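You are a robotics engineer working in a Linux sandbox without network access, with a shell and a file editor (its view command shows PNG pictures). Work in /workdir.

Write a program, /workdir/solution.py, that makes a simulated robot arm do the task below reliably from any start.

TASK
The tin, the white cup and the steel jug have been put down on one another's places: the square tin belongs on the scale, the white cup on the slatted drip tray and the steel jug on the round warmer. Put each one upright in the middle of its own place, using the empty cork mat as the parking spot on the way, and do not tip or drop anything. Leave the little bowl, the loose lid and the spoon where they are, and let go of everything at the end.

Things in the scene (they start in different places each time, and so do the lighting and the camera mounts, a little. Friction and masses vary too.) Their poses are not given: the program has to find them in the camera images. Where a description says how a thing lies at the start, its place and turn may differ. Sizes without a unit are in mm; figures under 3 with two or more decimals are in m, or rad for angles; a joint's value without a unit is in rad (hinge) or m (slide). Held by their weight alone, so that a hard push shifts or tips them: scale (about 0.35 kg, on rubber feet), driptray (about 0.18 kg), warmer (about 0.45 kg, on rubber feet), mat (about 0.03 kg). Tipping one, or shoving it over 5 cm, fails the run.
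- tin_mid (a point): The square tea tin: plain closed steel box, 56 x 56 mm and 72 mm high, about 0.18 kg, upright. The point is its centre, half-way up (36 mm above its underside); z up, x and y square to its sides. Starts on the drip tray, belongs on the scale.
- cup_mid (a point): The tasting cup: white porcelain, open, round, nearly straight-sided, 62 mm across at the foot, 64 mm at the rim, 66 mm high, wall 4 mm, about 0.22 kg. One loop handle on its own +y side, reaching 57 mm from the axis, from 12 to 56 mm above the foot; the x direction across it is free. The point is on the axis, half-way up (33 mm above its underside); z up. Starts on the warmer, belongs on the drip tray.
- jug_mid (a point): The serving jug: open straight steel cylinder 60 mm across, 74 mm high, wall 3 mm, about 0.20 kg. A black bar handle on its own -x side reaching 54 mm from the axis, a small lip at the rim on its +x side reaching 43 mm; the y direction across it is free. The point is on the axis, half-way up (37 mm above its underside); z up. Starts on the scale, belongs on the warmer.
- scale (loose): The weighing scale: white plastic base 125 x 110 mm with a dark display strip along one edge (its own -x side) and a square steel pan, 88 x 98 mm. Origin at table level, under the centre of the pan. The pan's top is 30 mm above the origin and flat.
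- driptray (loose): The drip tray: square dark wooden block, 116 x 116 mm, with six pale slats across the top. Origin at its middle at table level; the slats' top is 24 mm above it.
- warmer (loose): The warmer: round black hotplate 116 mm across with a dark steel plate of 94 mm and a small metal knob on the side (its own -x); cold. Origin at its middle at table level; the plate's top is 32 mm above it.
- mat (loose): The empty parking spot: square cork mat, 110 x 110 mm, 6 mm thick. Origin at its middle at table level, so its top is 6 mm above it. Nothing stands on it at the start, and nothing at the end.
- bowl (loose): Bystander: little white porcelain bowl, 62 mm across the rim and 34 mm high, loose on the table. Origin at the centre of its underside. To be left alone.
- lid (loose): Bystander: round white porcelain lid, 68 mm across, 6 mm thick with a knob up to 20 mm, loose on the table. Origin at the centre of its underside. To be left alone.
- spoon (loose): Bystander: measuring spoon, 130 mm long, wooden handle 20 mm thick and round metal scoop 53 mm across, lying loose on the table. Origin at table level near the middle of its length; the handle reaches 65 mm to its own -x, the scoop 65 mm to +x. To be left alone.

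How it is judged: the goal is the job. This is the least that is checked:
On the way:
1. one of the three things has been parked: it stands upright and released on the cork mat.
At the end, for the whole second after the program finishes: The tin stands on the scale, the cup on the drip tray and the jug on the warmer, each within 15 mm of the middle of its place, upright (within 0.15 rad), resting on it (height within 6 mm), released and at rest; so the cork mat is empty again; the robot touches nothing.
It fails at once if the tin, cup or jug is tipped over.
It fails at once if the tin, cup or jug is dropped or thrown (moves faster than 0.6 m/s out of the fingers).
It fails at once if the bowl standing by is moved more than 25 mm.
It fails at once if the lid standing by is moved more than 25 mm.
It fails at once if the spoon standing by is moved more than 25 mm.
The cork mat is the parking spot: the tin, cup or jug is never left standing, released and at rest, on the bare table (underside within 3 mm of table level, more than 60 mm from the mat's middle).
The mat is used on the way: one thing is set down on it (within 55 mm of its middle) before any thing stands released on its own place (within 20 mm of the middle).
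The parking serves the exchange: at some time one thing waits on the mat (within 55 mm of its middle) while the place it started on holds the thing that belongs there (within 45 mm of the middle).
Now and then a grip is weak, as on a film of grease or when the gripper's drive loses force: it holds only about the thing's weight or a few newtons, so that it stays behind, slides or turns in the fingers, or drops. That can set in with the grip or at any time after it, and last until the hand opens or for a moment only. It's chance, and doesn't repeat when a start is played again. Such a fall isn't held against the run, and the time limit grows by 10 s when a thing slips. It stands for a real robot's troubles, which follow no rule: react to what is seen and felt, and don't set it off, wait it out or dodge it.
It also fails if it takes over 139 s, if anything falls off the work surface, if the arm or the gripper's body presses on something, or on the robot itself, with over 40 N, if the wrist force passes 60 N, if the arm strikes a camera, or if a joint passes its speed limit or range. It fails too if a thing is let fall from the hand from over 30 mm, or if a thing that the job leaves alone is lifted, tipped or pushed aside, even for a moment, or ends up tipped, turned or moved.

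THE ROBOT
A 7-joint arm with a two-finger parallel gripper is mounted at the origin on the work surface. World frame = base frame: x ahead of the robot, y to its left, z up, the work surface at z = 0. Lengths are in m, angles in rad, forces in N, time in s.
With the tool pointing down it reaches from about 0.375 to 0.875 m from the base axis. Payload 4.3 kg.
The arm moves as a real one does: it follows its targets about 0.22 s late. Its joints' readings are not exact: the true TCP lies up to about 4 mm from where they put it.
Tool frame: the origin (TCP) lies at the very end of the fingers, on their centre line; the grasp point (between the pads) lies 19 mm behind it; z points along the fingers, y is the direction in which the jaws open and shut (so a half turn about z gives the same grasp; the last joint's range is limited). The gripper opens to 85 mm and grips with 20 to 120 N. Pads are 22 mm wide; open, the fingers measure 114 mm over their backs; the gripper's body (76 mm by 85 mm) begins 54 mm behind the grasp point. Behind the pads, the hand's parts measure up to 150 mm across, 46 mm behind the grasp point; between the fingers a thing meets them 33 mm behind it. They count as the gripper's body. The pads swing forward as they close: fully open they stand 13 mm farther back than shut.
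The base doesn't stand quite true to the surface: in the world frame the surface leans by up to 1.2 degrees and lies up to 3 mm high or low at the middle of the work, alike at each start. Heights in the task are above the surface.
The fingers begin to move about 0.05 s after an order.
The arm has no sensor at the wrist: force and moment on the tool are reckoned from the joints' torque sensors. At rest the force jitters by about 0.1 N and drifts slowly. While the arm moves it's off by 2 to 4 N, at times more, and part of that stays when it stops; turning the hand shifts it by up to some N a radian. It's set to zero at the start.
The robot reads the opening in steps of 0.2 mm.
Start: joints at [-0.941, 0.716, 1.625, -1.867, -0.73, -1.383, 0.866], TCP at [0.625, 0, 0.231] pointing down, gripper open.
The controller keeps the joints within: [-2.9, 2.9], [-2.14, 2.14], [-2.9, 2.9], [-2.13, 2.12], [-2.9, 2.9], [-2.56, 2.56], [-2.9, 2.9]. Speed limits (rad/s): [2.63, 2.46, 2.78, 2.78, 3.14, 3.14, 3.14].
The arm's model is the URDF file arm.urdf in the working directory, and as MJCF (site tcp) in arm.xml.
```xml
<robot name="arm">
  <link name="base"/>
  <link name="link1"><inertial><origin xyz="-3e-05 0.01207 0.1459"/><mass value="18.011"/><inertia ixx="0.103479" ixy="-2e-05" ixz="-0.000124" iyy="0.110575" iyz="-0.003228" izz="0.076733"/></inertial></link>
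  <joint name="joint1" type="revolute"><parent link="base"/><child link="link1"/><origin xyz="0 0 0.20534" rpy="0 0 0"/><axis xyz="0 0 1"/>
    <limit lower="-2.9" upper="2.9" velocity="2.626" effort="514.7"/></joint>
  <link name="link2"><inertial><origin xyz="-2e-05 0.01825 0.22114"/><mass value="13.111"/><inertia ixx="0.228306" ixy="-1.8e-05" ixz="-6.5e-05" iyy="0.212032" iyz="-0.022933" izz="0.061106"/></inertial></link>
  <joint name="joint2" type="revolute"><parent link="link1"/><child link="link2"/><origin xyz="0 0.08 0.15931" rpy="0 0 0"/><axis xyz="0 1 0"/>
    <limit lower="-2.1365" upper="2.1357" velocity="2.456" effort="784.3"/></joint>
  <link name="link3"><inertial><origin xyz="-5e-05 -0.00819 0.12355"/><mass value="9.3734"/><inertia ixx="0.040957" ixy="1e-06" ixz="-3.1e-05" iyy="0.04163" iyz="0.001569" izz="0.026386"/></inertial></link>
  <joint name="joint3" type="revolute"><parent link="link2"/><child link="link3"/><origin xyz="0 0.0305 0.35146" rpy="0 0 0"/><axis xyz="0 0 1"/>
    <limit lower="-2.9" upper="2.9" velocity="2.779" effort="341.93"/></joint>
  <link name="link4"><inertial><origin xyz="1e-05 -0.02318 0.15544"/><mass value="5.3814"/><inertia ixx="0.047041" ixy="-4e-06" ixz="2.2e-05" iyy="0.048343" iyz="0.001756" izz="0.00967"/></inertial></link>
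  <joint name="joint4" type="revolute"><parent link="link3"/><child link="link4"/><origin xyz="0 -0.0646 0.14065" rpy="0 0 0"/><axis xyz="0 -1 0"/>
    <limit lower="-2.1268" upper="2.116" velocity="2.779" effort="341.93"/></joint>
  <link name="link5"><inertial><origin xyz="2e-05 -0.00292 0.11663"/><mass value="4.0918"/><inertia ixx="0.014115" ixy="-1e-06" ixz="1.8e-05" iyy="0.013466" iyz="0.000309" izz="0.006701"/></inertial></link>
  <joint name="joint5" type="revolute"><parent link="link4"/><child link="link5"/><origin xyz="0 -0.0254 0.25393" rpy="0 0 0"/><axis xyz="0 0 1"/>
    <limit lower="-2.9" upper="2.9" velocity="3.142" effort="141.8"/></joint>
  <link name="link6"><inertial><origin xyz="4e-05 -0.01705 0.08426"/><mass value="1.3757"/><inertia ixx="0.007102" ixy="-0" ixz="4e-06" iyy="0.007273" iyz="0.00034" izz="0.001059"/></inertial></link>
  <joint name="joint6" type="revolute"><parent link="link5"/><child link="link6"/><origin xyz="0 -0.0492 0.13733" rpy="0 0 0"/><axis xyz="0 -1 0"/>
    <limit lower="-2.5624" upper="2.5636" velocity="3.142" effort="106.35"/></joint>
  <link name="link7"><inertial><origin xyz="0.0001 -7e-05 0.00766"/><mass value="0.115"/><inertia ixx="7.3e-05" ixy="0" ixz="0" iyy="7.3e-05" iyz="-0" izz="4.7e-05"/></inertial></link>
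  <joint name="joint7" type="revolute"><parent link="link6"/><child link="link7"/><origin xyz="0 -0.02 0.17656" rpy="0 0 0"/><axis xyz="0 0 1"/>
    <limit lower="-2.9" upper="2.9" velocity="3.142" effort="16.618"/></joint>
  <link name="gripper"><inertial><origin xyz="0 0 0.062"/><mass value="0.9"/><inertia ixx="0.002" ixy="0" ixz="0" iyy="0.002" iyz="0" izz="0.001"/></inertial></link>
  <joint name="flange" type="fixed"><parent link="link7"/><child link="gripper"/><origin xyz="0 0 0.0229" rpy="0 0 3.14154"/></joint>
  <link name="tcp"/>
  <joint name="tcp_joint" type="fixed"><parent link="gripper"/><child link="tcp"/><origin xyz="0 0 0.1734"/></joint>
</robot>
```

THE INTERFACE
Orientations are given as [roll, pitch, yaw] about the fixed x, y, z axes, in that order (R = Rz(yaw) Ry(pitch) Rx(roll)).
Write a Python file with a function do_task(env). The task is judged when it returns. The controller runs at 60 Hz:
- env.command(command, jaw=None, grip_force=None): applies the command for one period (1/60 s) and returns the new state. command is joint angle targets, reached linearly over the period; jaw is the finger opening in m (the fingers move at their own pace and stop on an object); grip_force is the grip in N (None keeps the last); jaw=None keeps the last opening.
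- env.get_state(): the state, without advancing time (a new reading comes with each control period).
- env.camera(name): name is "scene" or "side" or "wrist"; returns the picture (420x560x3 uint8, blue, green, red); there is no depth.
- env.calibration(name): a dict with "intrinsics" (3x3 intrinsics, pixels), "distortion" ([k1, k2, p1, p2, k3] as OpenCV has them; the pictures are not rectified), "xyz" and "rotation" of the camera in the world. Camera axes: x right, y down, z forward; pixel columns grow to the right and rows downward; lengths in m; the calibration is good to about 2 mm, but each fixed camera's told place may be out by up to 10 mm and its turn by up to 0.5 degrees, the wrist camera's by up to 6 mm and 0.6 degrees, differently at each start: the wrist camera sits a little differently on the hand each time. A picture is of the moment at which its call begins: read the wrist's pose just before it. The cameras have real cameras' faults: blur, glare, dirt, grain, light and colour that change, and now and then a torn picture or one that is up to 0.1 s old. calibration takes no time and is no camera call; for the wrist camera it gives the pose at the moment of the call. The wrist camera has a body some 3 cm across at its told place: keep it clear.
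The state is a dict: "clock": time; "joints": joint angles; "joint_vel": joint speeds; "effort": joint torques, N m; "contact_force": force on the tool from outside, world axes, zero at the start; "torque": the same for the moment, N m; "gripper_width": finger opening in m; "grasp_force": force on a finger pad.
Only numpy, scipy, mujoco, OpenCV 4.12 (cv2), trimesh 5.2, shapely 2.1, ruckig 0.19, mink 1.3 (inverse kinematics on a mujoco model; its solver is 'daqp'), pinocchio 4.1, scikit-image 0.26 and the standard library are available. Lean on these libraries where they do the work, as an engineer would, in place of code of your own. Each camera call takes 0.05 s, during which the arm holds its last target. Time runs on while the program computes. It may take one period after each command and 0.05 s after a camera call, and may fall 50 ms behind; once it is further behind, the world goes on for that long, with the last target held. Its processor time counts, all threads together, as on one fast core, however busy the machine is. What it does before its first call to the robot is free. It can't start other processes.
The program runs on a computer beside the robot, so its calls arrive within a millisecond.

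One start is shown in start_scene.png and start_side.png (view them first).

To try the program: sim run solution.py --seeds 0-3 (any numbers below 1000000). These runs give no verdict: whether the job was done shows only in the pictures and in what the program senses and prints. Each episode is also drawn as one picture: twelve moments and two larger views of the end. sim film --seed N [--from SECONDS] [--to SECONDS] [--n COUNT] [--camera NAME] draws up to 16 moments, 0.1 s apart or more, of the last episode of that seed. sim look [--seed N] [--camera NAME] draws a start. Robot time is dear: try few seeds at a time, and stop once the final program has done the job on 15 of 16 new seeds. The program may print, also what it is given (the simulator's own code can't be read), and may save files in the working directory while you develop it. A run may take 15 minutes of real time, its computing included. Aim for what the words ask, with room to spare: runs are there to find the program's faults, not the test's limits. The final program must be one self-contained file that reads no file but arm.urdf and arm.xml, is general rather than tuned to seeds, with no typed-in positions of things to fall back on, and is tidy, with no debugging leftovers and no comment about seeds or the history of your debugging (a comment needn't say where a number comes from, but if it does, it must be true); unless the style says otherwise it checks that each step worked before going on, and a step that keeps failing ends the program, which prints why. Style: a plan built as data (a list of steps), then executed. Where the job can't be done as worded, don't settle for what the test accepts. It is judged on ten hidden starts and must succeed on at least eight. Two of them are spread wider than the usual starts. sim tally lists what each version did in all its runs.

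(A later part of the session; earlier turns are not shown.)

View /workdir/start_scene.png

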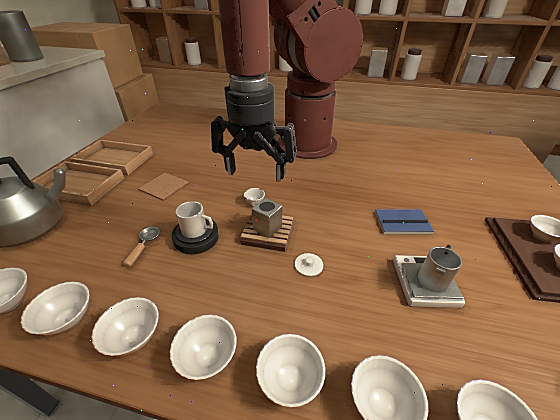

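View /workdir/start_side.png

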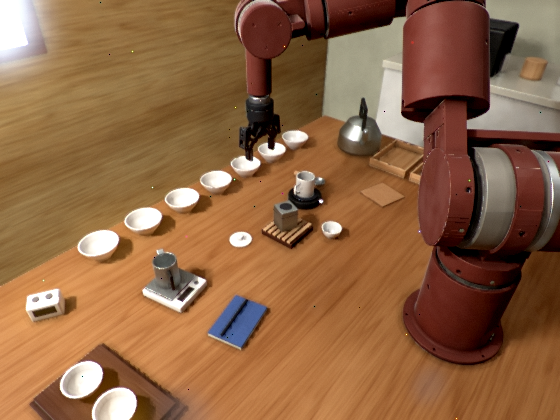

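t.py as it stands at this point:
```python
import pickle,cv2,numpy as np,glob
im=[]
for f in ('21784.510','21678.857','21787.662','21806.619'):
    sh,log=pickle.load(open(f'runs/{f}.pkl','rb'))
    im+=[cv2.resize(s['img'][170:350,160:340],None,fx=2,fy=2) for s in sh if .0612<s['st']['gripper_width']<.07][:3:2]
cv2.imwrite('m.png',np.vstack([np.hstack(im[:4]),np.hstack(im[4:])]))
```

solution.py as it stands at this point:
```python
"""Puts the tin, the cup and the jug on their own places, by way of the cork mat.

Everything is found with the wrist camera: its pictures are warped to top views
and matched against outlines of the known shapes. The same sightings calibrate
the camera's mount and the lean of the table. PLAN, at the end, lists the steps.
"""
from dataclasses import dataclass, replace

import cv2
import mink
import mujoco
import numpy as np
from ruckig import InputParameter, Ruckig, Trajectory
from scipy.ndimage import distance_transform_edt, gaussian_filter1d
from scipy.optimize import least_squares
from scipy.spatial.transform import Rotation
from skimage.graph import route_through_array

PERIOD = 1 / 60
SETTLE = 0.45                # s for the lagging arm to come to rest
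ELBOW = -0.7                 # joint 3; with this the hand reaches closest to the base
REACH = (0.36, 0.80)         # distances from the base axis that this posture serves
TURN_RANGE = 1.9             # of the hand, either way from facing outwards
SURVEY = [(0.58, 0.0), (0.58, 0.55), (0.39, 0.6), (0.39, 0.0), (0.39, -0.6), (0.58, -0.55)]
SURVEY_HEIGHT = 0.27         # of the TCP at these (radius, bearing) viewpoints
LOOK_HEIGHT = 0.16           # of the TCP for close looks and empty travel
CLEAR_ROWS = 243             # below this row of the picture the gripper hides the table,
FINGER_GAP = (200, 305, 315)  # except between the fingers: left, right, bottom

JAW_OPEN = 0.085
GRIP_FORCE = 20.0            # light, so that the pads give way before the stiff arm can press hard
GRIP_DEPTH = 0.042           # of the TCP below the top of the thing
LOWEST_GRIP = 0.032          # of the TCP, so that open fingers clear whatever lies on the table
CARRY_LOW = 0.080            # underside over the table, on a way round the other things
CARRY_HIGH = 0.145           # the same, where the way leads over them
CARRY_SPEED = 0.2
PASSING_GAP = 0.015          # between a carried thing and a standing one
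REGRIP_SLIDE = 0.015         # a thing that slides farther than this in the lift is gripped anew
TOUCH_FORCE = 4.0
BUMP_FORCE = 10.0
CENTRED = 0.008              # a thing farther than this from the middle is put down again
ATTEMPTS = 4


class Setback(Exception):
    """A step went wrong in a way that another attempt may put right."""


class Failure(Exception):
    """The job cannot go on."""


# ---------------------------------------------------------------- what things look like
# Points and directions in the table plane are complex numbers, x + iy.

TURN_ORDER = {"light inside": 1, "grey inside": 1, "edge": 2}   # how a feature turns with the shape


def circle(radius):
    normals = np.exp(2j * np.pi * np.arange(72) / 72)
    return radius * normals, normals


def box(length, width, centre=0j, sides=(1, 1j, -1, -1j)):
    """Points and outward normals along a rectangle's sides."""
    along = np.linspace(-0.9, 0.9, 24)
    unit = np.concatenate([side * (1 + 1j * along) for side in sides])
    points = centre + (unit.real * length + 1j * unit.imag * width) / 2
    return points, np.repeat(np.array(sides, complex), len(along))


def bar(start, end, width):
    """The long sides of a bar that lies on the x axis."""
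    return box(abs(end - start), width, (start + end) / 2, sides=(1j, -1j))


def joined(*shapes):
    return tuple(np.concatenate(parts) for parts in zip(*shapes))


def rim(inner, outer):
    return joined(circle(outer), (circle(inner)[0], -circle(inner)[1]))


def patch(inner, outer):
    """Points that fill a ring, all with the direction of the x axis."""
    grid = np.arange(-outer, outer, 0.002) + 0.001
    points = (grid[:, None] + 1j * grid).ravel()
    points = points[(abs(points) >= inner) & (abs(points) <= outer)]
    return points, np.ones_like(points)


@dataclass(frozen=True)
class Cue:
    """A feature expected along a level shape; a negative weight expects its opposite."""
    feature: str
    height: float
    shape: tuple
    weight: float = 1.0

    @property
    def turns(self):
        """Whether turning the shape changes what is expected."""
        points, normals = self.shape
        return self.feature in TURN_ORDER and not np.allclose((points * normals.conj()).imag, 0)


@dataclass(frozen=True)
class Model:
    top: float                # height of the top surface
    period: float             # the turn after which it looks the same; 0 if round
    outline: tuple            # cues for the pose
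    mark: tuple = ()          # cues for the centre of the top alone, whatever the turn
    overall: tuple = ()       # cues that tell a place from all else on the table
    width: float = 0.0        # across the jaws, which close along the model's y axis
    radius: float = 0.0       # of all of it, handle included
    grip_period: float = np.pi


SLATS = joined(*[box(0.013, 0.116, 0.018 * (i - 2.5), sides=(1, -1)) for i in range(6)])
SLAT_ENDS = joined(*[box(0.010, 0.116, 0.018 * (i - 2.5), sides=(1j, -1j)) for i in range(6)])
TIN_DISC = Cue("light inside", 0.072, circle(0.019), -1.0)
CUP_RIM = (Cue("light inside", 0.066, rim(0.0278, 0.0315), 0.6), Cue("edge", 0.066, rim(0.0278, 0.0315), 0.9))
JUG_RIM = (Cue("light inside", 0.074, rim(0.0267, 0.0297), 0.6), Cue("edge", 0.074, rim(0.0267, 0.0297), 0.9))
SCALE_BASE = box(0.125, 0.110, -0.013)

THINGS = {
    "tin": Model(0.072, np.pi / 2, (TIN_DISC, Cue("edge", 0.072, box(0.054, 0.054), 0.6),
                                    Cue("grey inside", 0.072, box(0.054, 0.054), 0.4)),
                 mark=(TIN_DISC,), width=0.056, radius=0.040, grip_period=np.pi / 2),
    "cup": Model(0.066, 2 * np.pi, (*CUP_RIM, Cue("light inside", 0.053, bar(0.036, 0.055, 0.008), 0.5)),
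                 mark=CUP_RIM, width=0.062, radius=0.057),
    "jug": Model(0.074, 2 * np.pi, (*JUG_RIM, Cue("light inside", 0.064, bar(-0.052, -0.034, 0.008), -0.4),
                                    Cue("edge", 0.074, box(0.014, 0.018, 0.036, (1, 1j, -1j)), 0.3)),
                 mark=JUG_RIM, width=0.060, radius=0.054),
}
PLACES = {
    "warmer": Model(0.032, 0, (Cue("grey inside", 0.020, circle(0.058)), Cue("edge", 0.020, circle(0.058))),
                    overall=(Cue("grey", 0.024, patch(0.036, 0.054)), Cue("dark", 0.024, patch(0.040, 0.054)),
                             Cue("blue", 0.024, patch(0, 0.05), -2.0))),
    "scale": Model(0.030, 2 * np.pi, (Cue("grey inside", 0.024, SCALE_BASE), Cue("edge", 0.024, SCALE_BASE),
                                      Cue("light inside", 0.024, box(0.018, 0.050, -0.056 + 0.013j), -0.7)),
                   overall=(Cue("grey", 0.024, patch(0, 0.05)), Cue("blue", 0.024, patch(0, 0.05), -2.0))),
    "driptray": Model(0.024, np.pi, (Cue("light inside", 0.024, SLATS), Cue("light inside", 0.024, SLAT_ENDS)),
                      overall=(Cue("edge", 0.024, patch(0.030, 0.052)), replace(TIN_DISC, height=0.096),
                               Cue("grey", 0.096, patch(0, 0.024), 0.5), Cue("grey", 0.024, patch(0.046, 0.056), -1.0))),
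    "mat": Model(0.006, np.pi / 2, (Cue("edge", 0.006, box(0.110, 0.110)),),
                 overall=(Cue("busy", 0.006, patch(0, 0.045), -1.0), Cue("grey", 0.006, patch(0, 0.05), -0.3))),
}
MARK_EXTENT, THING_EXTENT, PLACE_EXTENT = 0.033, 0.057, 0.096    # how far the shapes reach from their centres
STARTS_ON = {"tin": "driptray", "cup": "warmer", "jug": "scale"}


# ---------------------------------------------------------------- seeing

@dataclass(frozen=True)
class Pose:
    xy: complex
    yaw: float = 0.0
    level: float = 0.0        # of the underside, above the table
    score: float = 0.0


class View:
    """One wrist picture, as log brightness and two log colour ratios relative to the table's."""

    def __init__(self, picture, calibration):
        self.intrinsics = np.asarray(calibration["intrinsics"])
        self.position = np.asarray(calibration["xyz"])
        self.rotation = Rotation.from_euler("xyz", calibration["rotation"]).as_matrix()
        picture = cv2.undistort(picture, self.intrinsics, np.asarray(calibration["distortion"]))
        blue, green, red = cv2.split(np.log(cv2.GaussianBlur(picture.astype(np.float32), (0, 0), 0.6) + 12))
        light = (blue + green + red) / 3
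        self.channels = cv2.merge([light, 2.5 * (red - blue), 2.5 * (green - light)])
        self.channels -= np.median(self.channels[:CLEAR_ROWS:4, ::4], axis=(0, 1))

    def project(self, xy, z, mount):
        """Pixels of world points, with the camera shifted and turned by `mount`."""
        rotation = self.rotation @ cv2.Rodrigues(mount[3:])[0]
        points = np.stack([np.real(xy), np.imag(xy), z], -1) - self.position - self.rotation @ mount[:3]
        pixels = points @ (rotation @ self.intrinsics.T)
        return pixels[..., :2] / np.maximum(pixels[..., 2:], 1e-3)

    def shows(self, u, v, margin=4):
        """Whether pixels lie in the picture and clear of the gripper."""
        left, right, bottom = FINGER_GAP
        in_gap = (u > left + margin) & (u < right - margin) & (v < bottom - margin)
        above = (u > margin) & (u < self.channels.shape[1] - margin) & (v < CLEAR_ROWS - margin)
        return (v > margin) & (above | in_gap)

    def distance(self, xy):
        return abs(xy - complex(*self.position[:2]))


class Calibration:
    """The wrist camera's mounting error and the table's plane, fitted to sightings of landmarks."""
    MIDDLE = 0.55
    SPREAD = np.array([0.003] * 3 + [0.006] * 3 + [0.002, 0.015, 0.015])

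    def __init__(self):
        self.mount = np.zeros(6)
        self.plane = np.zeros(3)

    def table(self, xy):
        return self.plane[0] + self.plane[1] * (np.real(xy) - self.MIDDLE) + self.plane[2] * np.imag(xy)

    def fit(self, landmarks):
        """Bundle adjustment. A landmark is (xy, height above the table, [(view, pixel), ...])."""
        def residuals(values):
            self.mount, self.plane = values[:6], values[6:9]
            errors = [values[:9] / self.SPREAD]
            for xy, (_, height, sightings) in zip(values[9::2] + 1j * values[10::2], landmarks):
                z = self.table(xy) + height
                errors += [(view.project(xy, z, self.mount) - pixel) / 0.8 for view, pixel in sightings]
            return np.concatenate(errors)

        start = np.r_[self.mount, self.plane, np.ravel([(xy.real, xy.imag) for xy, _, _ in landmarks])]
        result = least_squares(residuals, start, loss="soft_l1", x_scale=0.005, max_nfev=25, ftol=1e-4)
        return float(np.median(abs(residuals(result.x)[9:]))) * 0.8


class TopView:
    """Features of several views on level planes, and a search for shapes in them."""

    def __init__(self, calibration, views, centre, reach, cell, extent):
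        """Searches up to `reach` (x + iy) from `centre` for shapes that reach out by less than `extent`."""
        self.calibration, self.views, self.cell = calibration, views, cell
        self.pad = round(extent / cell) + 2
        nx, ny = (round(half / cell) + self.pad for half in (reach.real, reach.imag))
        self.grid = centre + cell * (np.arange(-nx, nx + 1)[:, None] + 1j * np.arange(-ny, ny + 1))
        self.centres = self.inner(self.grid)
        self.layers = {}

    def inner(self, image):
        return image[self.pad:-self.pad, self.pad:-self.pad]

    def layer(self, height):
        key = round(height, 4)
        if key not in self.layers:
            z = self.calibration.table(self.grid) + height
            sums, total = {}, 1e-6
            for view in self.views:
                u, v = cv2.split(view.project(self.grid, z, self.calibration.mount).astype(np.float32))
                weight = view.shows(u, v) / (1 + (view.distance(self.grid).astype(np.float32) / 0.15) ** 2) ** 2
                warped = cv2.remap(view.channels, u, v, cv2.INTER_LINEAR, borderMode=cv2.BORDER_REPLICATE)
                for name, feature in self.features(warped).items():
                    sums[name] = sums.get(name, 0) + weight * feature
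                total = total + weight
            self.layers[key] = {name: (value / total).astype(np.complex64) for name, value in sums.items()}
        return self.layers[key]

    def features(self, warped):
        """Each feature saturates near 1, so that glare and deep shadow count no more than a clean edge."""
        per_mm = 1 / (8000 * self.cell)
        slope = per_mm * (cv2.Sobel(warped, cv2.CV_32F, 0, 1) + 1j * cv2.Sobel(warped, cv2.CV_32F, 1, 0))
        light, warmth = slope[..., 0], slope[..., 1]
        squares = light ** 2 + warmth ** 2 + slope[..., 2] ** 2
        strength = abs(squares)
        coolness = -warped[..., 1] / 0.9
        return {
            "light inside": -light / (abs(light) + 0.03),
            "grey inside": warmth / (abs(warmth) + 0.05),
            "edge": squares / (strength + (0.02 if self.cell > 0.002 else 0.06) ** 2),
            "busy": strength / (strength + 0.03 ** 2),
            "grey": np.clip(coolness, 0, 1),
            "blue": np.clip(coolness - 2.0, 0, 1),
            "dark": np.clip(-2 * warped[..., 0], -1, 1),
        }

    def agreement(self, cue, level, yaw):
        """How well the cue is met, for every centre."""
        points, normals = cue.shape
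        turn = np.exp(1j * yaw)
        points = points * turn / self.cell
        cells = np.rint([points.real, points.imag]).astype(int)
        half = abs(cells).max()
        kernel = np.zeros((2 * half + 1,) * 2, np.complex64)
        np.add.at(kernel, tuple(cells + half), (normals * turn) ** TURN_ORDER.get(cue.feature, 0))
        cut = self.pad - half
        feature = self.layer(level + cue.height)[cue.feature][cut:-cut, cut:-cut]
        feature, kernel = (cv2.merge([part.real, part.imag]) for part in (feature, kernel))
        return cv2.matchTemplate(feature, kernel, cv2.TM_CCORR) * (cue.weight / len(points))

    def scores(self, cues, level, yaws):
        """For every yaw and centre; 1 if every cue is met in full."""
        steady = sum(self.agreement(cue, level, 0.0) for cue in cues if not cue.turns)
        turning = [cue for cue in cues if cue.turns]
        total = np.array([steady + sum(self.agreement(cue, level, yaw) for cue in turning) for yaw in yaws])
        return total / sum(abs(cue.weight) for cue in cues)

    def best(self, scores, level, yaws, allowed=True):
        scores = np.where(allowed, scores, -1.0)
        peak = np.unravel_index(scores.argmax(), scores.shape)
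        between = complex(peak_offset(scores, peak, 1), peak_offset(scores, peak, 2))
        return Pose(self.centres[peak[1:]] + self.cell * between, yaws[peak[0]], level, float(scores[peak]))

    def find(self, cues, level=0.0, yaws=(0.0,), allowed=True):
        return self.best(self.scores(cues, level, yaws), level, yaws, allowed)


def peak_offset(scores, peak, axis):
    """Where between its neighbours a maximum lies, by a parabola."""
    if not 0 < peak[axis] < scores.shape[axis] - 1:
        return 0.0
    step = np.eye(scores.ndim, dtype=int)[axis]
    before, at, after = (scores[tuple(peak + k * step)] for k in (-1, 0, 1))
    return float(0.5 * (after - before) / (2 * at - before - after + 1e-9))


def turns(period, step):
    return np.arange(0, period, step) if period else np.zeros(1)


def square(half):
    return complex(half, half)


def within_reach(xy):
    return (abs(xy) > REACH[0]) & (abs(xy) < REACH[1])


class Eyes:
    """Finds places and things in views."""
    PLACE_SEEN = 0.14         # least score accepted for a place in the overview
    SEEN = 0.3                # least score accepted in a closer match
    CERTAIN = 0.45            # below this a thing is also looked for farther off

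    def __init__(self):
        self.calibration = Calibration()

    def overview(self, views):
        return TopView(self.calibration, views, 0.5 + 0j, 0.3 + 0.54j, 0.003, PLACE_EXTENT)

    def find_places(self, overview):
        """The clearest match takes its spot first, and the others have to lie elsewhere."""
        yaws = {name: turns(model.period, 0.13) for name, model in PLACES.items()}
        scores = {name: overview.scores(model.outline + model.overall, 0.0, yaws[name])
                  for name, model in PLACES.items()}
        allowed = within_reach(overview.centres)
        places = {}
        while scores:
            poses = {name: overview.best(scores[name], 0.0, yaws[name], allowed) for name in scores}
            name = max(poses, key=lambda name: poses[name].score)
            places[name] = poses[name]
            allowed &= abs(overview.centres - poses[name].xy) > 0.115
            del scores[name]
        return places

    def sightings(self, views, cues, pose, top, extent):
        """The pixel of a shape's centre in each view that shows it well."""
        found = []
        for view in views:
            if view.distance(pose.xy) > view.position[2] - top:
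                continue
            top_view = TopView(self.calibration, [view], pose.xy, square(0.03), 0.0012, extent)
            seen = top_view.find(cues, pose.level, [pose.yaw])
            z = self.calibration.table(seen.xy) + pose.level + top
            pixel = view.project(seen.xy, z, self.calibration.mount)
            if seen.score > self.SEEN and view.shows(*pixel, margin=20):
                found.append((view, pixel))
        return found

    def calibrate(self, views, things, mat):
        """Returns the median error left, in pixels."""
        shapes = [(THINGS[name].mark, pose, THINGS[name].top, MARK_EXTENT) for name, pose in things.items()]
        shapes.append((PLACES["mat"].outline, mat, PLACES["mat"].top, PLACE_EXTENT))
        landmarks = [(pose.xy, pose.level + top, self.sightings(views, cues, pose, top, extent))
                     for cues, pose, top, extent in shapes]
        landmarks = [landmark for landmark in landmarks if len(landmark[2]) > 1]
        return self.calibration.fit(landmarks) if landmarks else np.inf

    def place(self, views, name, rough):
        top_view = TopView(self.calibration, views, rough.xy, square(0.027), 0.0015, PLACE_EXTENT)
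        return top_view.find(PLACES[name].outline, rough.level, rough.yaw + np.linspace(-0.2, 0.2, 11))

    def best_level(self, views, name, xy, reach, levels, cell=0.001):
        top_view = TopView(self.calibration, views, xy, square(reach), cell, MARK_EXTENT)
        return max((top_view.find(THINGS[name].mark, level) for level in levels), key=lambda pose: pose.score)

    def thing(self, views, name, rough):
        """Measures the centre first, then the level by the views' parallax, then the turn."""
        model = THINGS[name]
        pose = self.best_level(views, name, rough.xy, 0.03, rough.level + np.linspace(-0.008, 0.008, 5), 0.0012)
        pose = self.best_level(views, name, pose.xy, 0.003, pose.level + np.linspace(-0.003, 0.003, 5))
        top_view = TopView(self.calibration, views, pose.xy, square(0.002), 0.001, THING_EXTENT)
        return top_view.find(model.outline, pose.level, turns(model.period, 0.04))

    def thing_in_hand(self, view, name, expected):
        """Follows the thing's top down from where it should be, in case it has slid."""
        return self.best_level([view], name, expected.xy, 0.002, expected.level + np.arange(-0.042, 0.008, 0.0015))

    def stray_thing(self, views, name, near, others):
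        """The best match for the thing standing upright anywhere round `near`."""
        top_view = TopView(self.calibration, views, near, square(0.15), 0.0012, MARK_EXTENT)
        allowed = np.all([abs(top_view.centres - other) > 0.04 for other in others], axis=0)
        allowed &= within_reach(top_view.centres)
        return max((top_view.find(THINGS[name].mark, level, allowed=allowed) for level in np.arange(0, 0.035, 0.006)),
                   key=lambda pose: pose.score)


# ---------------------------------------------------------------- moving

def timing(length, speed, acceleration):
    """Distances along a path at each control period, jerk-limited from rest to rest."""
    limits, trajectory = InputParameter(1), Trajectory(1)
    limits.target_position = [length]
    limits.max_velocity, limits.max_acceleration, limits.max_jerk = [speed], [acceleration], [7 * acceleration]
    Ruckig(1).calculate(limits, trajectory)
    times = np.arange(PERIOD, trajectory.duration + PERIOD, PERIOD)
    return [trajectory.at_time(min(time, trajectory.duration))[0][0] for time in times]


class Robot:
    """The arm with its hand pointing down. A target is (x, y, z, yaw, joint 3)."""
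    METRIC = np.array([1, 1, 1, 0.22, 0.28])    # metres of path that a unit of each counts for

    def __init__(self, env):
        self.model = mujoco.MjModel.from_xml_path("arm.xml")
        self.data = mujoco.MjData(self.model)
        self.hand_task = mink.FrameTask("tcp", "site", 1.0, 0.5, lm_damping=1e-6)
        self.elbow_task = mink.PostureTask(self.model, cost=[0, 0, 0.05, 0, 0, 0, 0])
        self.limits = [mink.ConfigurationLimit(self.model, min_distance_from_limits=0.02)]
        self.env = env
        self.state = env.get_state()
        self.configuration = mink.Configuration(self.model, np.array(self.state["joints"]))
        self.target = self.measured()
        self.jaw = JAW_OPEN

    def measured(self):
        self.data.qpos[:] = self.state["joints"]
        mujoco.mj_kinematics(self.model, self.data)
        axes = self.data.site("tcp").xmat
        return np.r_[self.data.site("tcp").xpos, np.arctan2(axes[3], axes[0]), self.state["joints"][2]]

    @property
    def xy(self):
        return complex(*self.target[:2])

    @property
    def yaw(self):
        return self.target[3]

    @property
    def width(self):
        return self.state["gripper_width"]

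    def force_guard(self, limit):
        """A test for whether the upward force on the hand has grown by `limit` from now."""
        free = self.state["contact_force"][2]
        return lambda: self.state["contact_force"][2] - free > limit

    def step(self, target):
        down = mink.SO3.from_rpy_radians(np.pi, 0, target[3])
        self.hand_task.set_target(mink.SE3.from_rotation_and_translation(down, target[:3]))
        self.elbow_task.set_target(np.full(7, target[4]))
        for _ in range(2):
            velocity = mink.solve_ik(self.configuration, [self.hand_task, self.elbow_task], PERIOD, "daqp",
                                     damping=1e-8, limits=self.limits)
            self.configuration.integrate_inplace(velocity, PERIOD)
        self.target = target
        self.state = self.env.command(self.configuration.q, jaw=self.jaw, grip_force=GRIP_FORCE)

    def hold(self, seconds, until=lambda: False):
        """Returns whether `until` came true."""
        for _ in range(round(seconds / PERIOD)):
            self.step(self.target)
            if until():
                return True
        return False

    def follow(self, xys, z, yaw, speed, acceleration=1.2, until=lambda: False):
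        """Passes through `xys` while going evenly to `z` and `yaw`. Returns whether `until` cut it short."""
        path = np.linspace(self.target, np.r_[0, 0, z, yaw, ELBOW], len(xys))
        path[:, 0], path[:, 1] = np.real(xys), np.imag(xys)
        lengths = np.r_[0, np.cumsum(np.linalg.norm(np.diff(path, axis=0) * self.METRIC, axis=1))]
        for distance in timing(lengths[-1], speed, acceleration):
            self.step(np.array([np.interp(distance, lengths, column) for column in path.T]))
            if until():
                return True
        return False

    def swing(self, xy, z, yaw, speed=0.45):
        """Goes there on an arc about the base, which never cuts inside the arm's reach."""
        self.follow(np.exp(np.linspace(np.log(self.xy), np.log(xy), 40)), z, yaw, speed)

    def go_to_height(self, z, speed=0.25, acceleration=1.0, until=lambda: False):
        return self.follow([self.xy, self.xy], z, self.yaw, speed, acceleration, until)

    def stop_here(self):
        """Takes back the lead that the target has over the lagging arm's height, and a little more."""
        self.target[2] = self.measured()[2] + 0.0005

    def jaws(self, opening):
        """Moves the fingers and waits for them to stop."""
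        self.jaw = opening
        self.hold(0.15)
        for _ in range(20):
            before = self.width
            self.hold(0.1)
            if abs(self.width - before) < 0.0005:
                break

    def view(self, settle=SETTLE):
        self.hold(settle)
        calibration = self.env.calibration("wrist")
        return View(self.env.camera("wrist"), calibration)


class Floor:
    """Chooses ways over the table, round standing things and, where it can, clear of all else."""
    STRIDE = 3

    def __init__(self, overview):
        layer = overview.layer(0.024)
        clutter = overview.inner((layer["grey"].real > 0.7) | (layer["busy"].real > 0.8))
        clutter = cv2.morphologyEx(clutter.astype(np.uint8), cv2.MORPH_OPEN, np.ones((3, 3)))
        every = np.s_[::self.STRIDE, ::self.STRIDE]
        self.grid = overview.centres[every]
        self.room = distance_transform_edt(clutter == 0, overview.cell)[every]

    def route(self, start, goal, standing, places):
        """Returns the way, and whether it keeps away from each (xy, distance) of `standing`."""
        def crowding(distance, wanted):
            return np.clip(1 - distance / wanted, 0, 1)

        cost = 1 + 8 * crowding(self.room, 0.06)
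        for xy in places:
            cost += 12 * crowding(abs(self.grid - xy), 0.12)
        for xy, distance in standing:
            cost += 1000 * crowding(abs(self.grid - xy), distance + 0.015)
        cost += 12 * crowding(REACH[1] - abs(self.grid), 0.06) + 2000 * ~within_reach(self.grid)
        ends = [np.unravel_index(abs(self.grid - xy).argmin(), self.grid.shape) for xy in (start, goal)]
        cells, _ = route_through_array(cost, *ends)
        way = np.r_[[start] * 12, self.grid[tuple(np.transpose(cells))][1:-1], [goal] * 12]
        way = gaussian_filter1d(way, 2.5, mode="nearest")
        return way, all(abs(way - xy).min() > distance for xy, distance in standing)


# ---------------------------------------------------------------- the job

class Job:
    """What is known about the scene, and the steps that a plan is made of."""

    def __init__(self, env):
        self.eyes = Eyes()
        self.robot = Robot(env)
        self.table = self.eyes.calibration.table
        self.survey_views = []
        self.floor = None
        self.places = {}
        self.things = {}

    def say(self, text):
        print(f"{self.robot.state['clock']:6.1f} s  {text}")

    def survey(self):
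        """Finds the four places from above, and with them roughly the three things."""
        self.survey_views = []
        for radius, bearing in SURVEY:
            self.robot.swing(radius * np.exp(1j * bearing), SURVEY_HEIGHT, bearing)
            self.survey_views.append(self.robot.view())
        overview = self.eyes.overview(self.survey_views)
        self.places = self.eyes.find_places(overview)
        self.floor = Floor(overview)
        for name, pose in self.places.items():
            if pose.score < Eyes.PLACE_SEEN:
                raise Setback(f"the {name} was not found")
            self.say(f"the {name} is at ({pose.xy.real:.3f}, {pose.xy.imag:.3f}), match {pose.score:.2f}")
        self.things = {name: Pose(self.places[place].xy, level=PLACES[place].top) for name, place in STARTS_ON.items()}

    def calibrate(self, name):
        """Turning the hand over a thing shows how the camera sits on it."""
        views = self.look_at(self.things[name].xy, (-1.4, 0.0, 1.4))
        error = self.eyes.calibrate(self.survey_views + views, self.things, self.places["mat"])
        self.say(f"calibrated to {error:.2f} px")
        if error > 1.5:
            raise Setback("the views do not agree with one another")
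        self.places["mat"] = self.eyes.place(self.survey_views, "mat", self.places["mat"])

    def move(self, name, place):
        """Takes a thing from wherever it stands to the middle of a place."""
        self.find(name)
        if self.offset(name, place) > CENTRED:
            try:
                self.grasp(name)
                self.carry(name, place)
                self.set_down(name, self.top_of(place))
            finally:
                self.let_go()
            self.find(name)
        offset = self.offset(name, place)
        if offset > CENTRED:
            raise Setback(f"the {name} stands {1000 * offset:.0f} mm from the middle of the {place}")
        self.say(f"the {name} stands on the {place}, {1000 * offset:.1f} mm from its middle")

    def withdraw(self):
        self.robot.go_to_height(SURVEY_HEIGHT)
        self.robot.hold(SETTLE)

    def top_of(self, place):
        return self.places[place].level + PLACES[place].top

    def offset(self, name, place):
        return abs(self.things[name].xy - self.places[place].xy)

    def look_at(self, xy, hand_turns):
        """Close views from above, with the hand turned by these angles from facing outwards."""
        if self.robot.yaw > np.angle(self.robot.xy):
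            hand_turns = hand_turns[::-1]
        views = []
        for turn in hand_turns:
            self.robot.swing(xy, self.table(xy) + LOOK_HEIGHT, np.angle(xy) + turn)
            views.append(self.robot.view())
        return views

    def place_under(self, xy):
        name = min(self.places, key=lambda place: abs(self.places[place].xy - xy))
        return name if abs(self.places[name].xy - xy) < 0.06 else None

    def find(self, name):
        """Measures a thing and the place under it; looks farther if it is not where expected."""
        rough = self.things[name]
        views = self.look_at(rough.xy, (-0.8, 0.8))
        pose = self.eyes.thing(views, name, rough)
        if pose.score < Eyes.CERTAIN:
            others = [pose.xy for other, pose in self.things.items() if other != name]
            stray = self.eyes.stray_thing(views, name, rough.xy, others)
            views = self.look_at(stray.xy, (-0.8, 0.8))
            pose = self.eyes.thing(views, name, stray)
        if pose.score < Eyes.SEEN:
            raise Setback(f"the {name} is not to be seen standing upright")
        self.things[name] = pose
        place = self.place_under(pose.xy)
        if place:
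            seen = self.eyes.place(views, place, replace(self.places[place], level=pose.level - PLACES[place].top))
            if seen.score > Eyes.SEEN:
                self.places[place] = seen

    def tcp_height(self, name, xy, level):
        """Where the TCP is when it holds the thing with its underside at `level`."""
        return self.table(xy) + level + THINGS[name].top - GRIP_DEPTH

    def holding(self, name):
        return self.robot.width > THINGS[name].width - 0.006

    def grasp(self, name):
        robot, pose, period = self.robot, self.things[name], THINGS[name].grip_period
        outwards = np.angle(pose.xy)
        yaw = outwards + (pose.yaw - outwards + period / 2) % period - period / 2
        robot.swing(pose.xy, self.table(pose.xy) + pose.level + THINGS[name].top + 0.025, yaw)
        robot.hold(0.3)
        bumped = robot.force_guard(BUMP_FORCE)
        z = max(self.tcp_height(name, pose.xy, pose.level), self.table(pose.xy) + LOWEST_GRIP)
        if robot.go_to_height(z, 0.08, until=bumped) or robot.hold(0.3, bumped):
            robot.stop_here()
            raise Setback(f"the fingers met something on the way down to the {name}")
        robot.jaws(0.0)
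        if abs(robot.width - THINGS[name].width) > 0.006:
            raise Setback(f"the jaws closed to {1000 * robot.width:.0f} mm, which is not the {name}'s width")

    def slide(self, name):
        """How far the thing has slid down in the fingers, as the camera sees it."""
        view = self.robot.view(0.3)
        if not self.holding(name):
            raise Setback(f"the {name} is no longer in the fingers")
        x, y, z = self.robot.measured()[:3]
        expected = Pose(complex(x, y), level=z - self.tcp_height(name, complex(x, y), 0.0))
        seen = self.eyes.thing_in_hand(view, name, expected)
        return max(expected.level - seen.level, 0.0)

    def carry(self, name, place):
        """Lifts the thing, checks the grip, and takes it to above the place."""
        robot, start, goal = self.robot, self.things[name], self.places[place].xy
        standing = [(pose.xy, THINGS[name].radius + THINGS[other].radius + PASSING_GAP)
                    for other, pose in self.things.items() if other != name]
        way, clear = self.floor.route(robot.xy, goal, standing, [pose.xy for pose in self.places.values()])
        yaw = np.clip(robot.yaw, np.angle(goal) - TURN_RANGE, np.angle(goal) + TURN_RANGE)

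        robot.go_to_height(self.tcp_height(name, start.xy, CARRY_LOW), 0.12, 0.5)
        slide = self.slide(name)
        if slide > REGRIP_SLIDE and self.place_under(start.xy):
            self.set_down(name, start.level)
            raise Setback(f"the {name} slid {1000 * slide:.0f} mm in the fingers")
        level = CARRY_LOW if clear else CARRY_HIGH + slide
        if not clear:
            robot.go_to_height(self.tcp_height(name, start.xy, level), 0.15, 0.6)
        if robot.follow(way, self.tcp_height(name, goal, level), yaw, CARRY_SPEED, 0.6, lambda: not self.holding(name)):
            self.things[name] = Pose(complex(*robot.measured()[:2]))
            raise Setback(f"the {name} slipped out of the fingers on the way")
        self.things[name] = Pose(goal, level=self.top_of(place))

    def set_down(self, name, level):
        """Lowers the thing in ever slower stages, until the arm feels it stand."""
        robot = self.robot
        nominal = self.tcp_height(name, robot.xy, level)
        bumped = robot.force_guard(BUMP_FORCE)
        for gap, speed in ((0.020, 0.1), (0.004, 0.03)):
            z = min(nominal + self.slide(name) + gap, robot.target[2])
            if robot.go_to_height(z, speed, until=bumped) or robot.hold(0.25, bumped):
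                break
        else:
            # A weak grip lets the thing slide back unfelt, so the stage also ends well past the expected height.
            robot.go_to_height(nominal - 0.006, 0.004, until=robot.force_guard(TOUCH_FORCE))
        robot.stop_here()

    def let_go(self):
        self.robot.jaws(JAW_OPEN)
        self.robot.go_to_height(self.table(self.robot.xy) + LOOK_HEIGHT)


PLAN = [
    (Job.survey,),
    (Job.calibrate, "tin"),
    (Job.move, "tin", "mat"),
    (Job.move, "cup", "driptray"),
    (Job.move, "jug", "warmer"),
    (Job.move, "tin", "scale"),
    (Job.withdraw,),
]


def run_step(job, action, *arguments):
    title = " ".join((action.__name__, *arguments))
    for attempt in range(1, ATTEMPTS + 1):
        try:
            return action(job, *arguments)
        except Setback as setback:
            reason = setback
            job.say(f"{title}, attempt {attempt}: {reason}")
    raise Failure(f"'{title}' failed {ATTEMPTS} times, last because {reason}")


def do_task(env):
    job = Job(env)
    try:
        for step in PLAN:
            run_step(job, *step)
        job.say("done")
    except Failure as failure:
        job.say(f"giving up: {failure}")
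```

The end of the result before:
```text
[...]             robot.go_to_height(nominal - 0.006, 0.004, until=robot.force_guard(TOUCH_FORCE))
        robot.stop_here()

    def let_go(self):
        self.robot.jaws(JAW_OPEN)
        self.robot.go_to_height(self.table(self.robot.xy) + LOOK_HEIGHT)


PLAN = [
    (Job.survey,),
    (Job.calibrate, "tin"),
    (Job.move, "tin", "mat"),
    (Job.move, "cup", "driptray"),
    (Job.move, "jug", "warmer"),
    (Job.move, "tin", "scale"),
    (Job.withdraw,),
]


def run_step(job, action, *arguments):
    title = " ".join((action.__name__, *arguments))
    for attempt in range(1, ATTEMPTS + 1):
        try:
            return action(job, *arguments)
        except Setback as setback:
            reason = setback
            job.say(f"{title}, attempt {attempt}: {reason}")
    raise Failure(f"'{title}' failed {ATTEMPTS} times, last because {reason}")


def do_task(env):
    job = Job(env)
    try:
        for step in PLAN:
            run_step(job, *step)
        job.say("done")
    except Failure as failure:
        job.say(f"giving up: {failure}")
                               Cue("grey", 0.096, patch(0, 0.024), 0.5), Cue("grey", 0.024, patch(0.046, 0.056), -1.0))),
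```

```bash
cd /workdir; python - <<'E'
exec(open('ed.py').read())
rep("# joint 3; with this the hand reaches closest to the base","# joint 3; with the elbow on this side the hand can come near the base")
rep("TURN_RANGE = 1.9 ","TURN_RANGE = 1.7 ")
rep("so that open fingers clear whatever lies on the table","to keep the open fingers above low things on the table")
rep("return self.robot.width > THINGS[name].width - 0.006","return self.robot.width > 0.7 * THINGS[name].width")
rep('''                               Cue("grey", 0.096, patch(0, 0.024), 0.5), Cue("grey", 0.024, patch(0.046, 0.056), -1.0))),''','''                               Cue("grey", 0.096, patch(0, 0.024), 0.5),
                               Cue("grey", 0.024, patch(0.046, 0.056), -1.0))),''')
rep('''    SPREAD = np.array([0.003] * 3 + [0.006] * 3 + [0.002, 0.015, 0.015])
''','''    SPREAD = np.array([0.003] * 3 + [0.006] * 3 + [0.002, 0.015, 0.015])    # expected size of mount and plane
    PIXEL_ERROR = 0.8
''')
rep("- pixel) / 0.8 for view, pixel in sightings]","- pixel) / self.PIXEL_ERROR for view, pixel in sightings]")
rep("[9:]))) * 0.8","[9:]))) * self.PIXEL_ERROR")
rep('''    """The arm with its hand pointing down. A target is (x, y, z, yaw, joint 3)."""''','''    """The arm with its hand pointing down. A target is (x, y, z, yaw, joint 3)."""''')
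rep('''    """One wrist picture, as log brightness and two log colour ratios relative to the table's."""''','''    """One wrist picture, as log brightness and two log colour ratios, less their medians (mostly table)."""''')
save()
E
awk 'length>120' solution.py; cat > t.py <<'E'
from solution import *
class Env:
    q=np.array([-0.941, 0.716, 1.625, -1.867, -0.73, -1.383, 0.866]);v=0;Q=0
    def get_state(s): return dict(joints=s.q)
    def command(s,q,**k):
        s.v=np.maximum(s.v,abs(q-s.q)*60/[2.63,2.46,2.78,2.78,3.14,3.14,3.14]);s.q=np.array(q);s.Q=np.maximum(s.Q,abs(s.q));return s.get_state()
e=Env();r=Robot(e);np.set_printoptions(precision=2,suppress=True);r.swing(.58+0j,.27,0);print(e.v)
for R in (.365,.4,.6,.76,.8):
    e.v=e.Q=0;err=0
    for az in (-1,1):
        for t in (-1.7,1.7,-.8):
            r.swing(R*np.exp(1j*az),.17,az+t);err=max(err,abs(r.measured()-r.target)[:3].max())
            r.go_to_height(.03);err=max(err,abs(r.measured()-r.target)[:3].max());r.go_to_height(.18)
    print(R,e.v,e.Q,round(err*1e3,2))
E
python t.py
```

```text
[0.44 0.27 0.58 0.16 0.34 0.19 0.28]
0.365 [0.45 0.28 0.   0.16 0.34 0.13 0.66] [1.67 0.89 0.7  2.04 1.03 1.25 2.56] 0.0
0.4 [0.41 0.25 0.   0.04 0.29 0.12 0.66] [1.67 0.91 0.7  2.01 0.98 0.84 2.49] 0.0
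0.6 [0.35 0.16 0.   0.09 0.12 0.11 0.65] [1.63 1.1  0.7  1.92 0.8  1.12 2.2 ] 0.0
0.76 [0.27 0.12 0.   0.09 0.06 0.12 0.65] [1.44 1.3  0.7  1.36 0.74 1.39 1.98] 0.0
0.8 [0.22 0.11 0.   0.08 0.04 0.12 0.65] [1.26 1.37 0.7  0.76 0.72 1.48 1.91] 0.0
```

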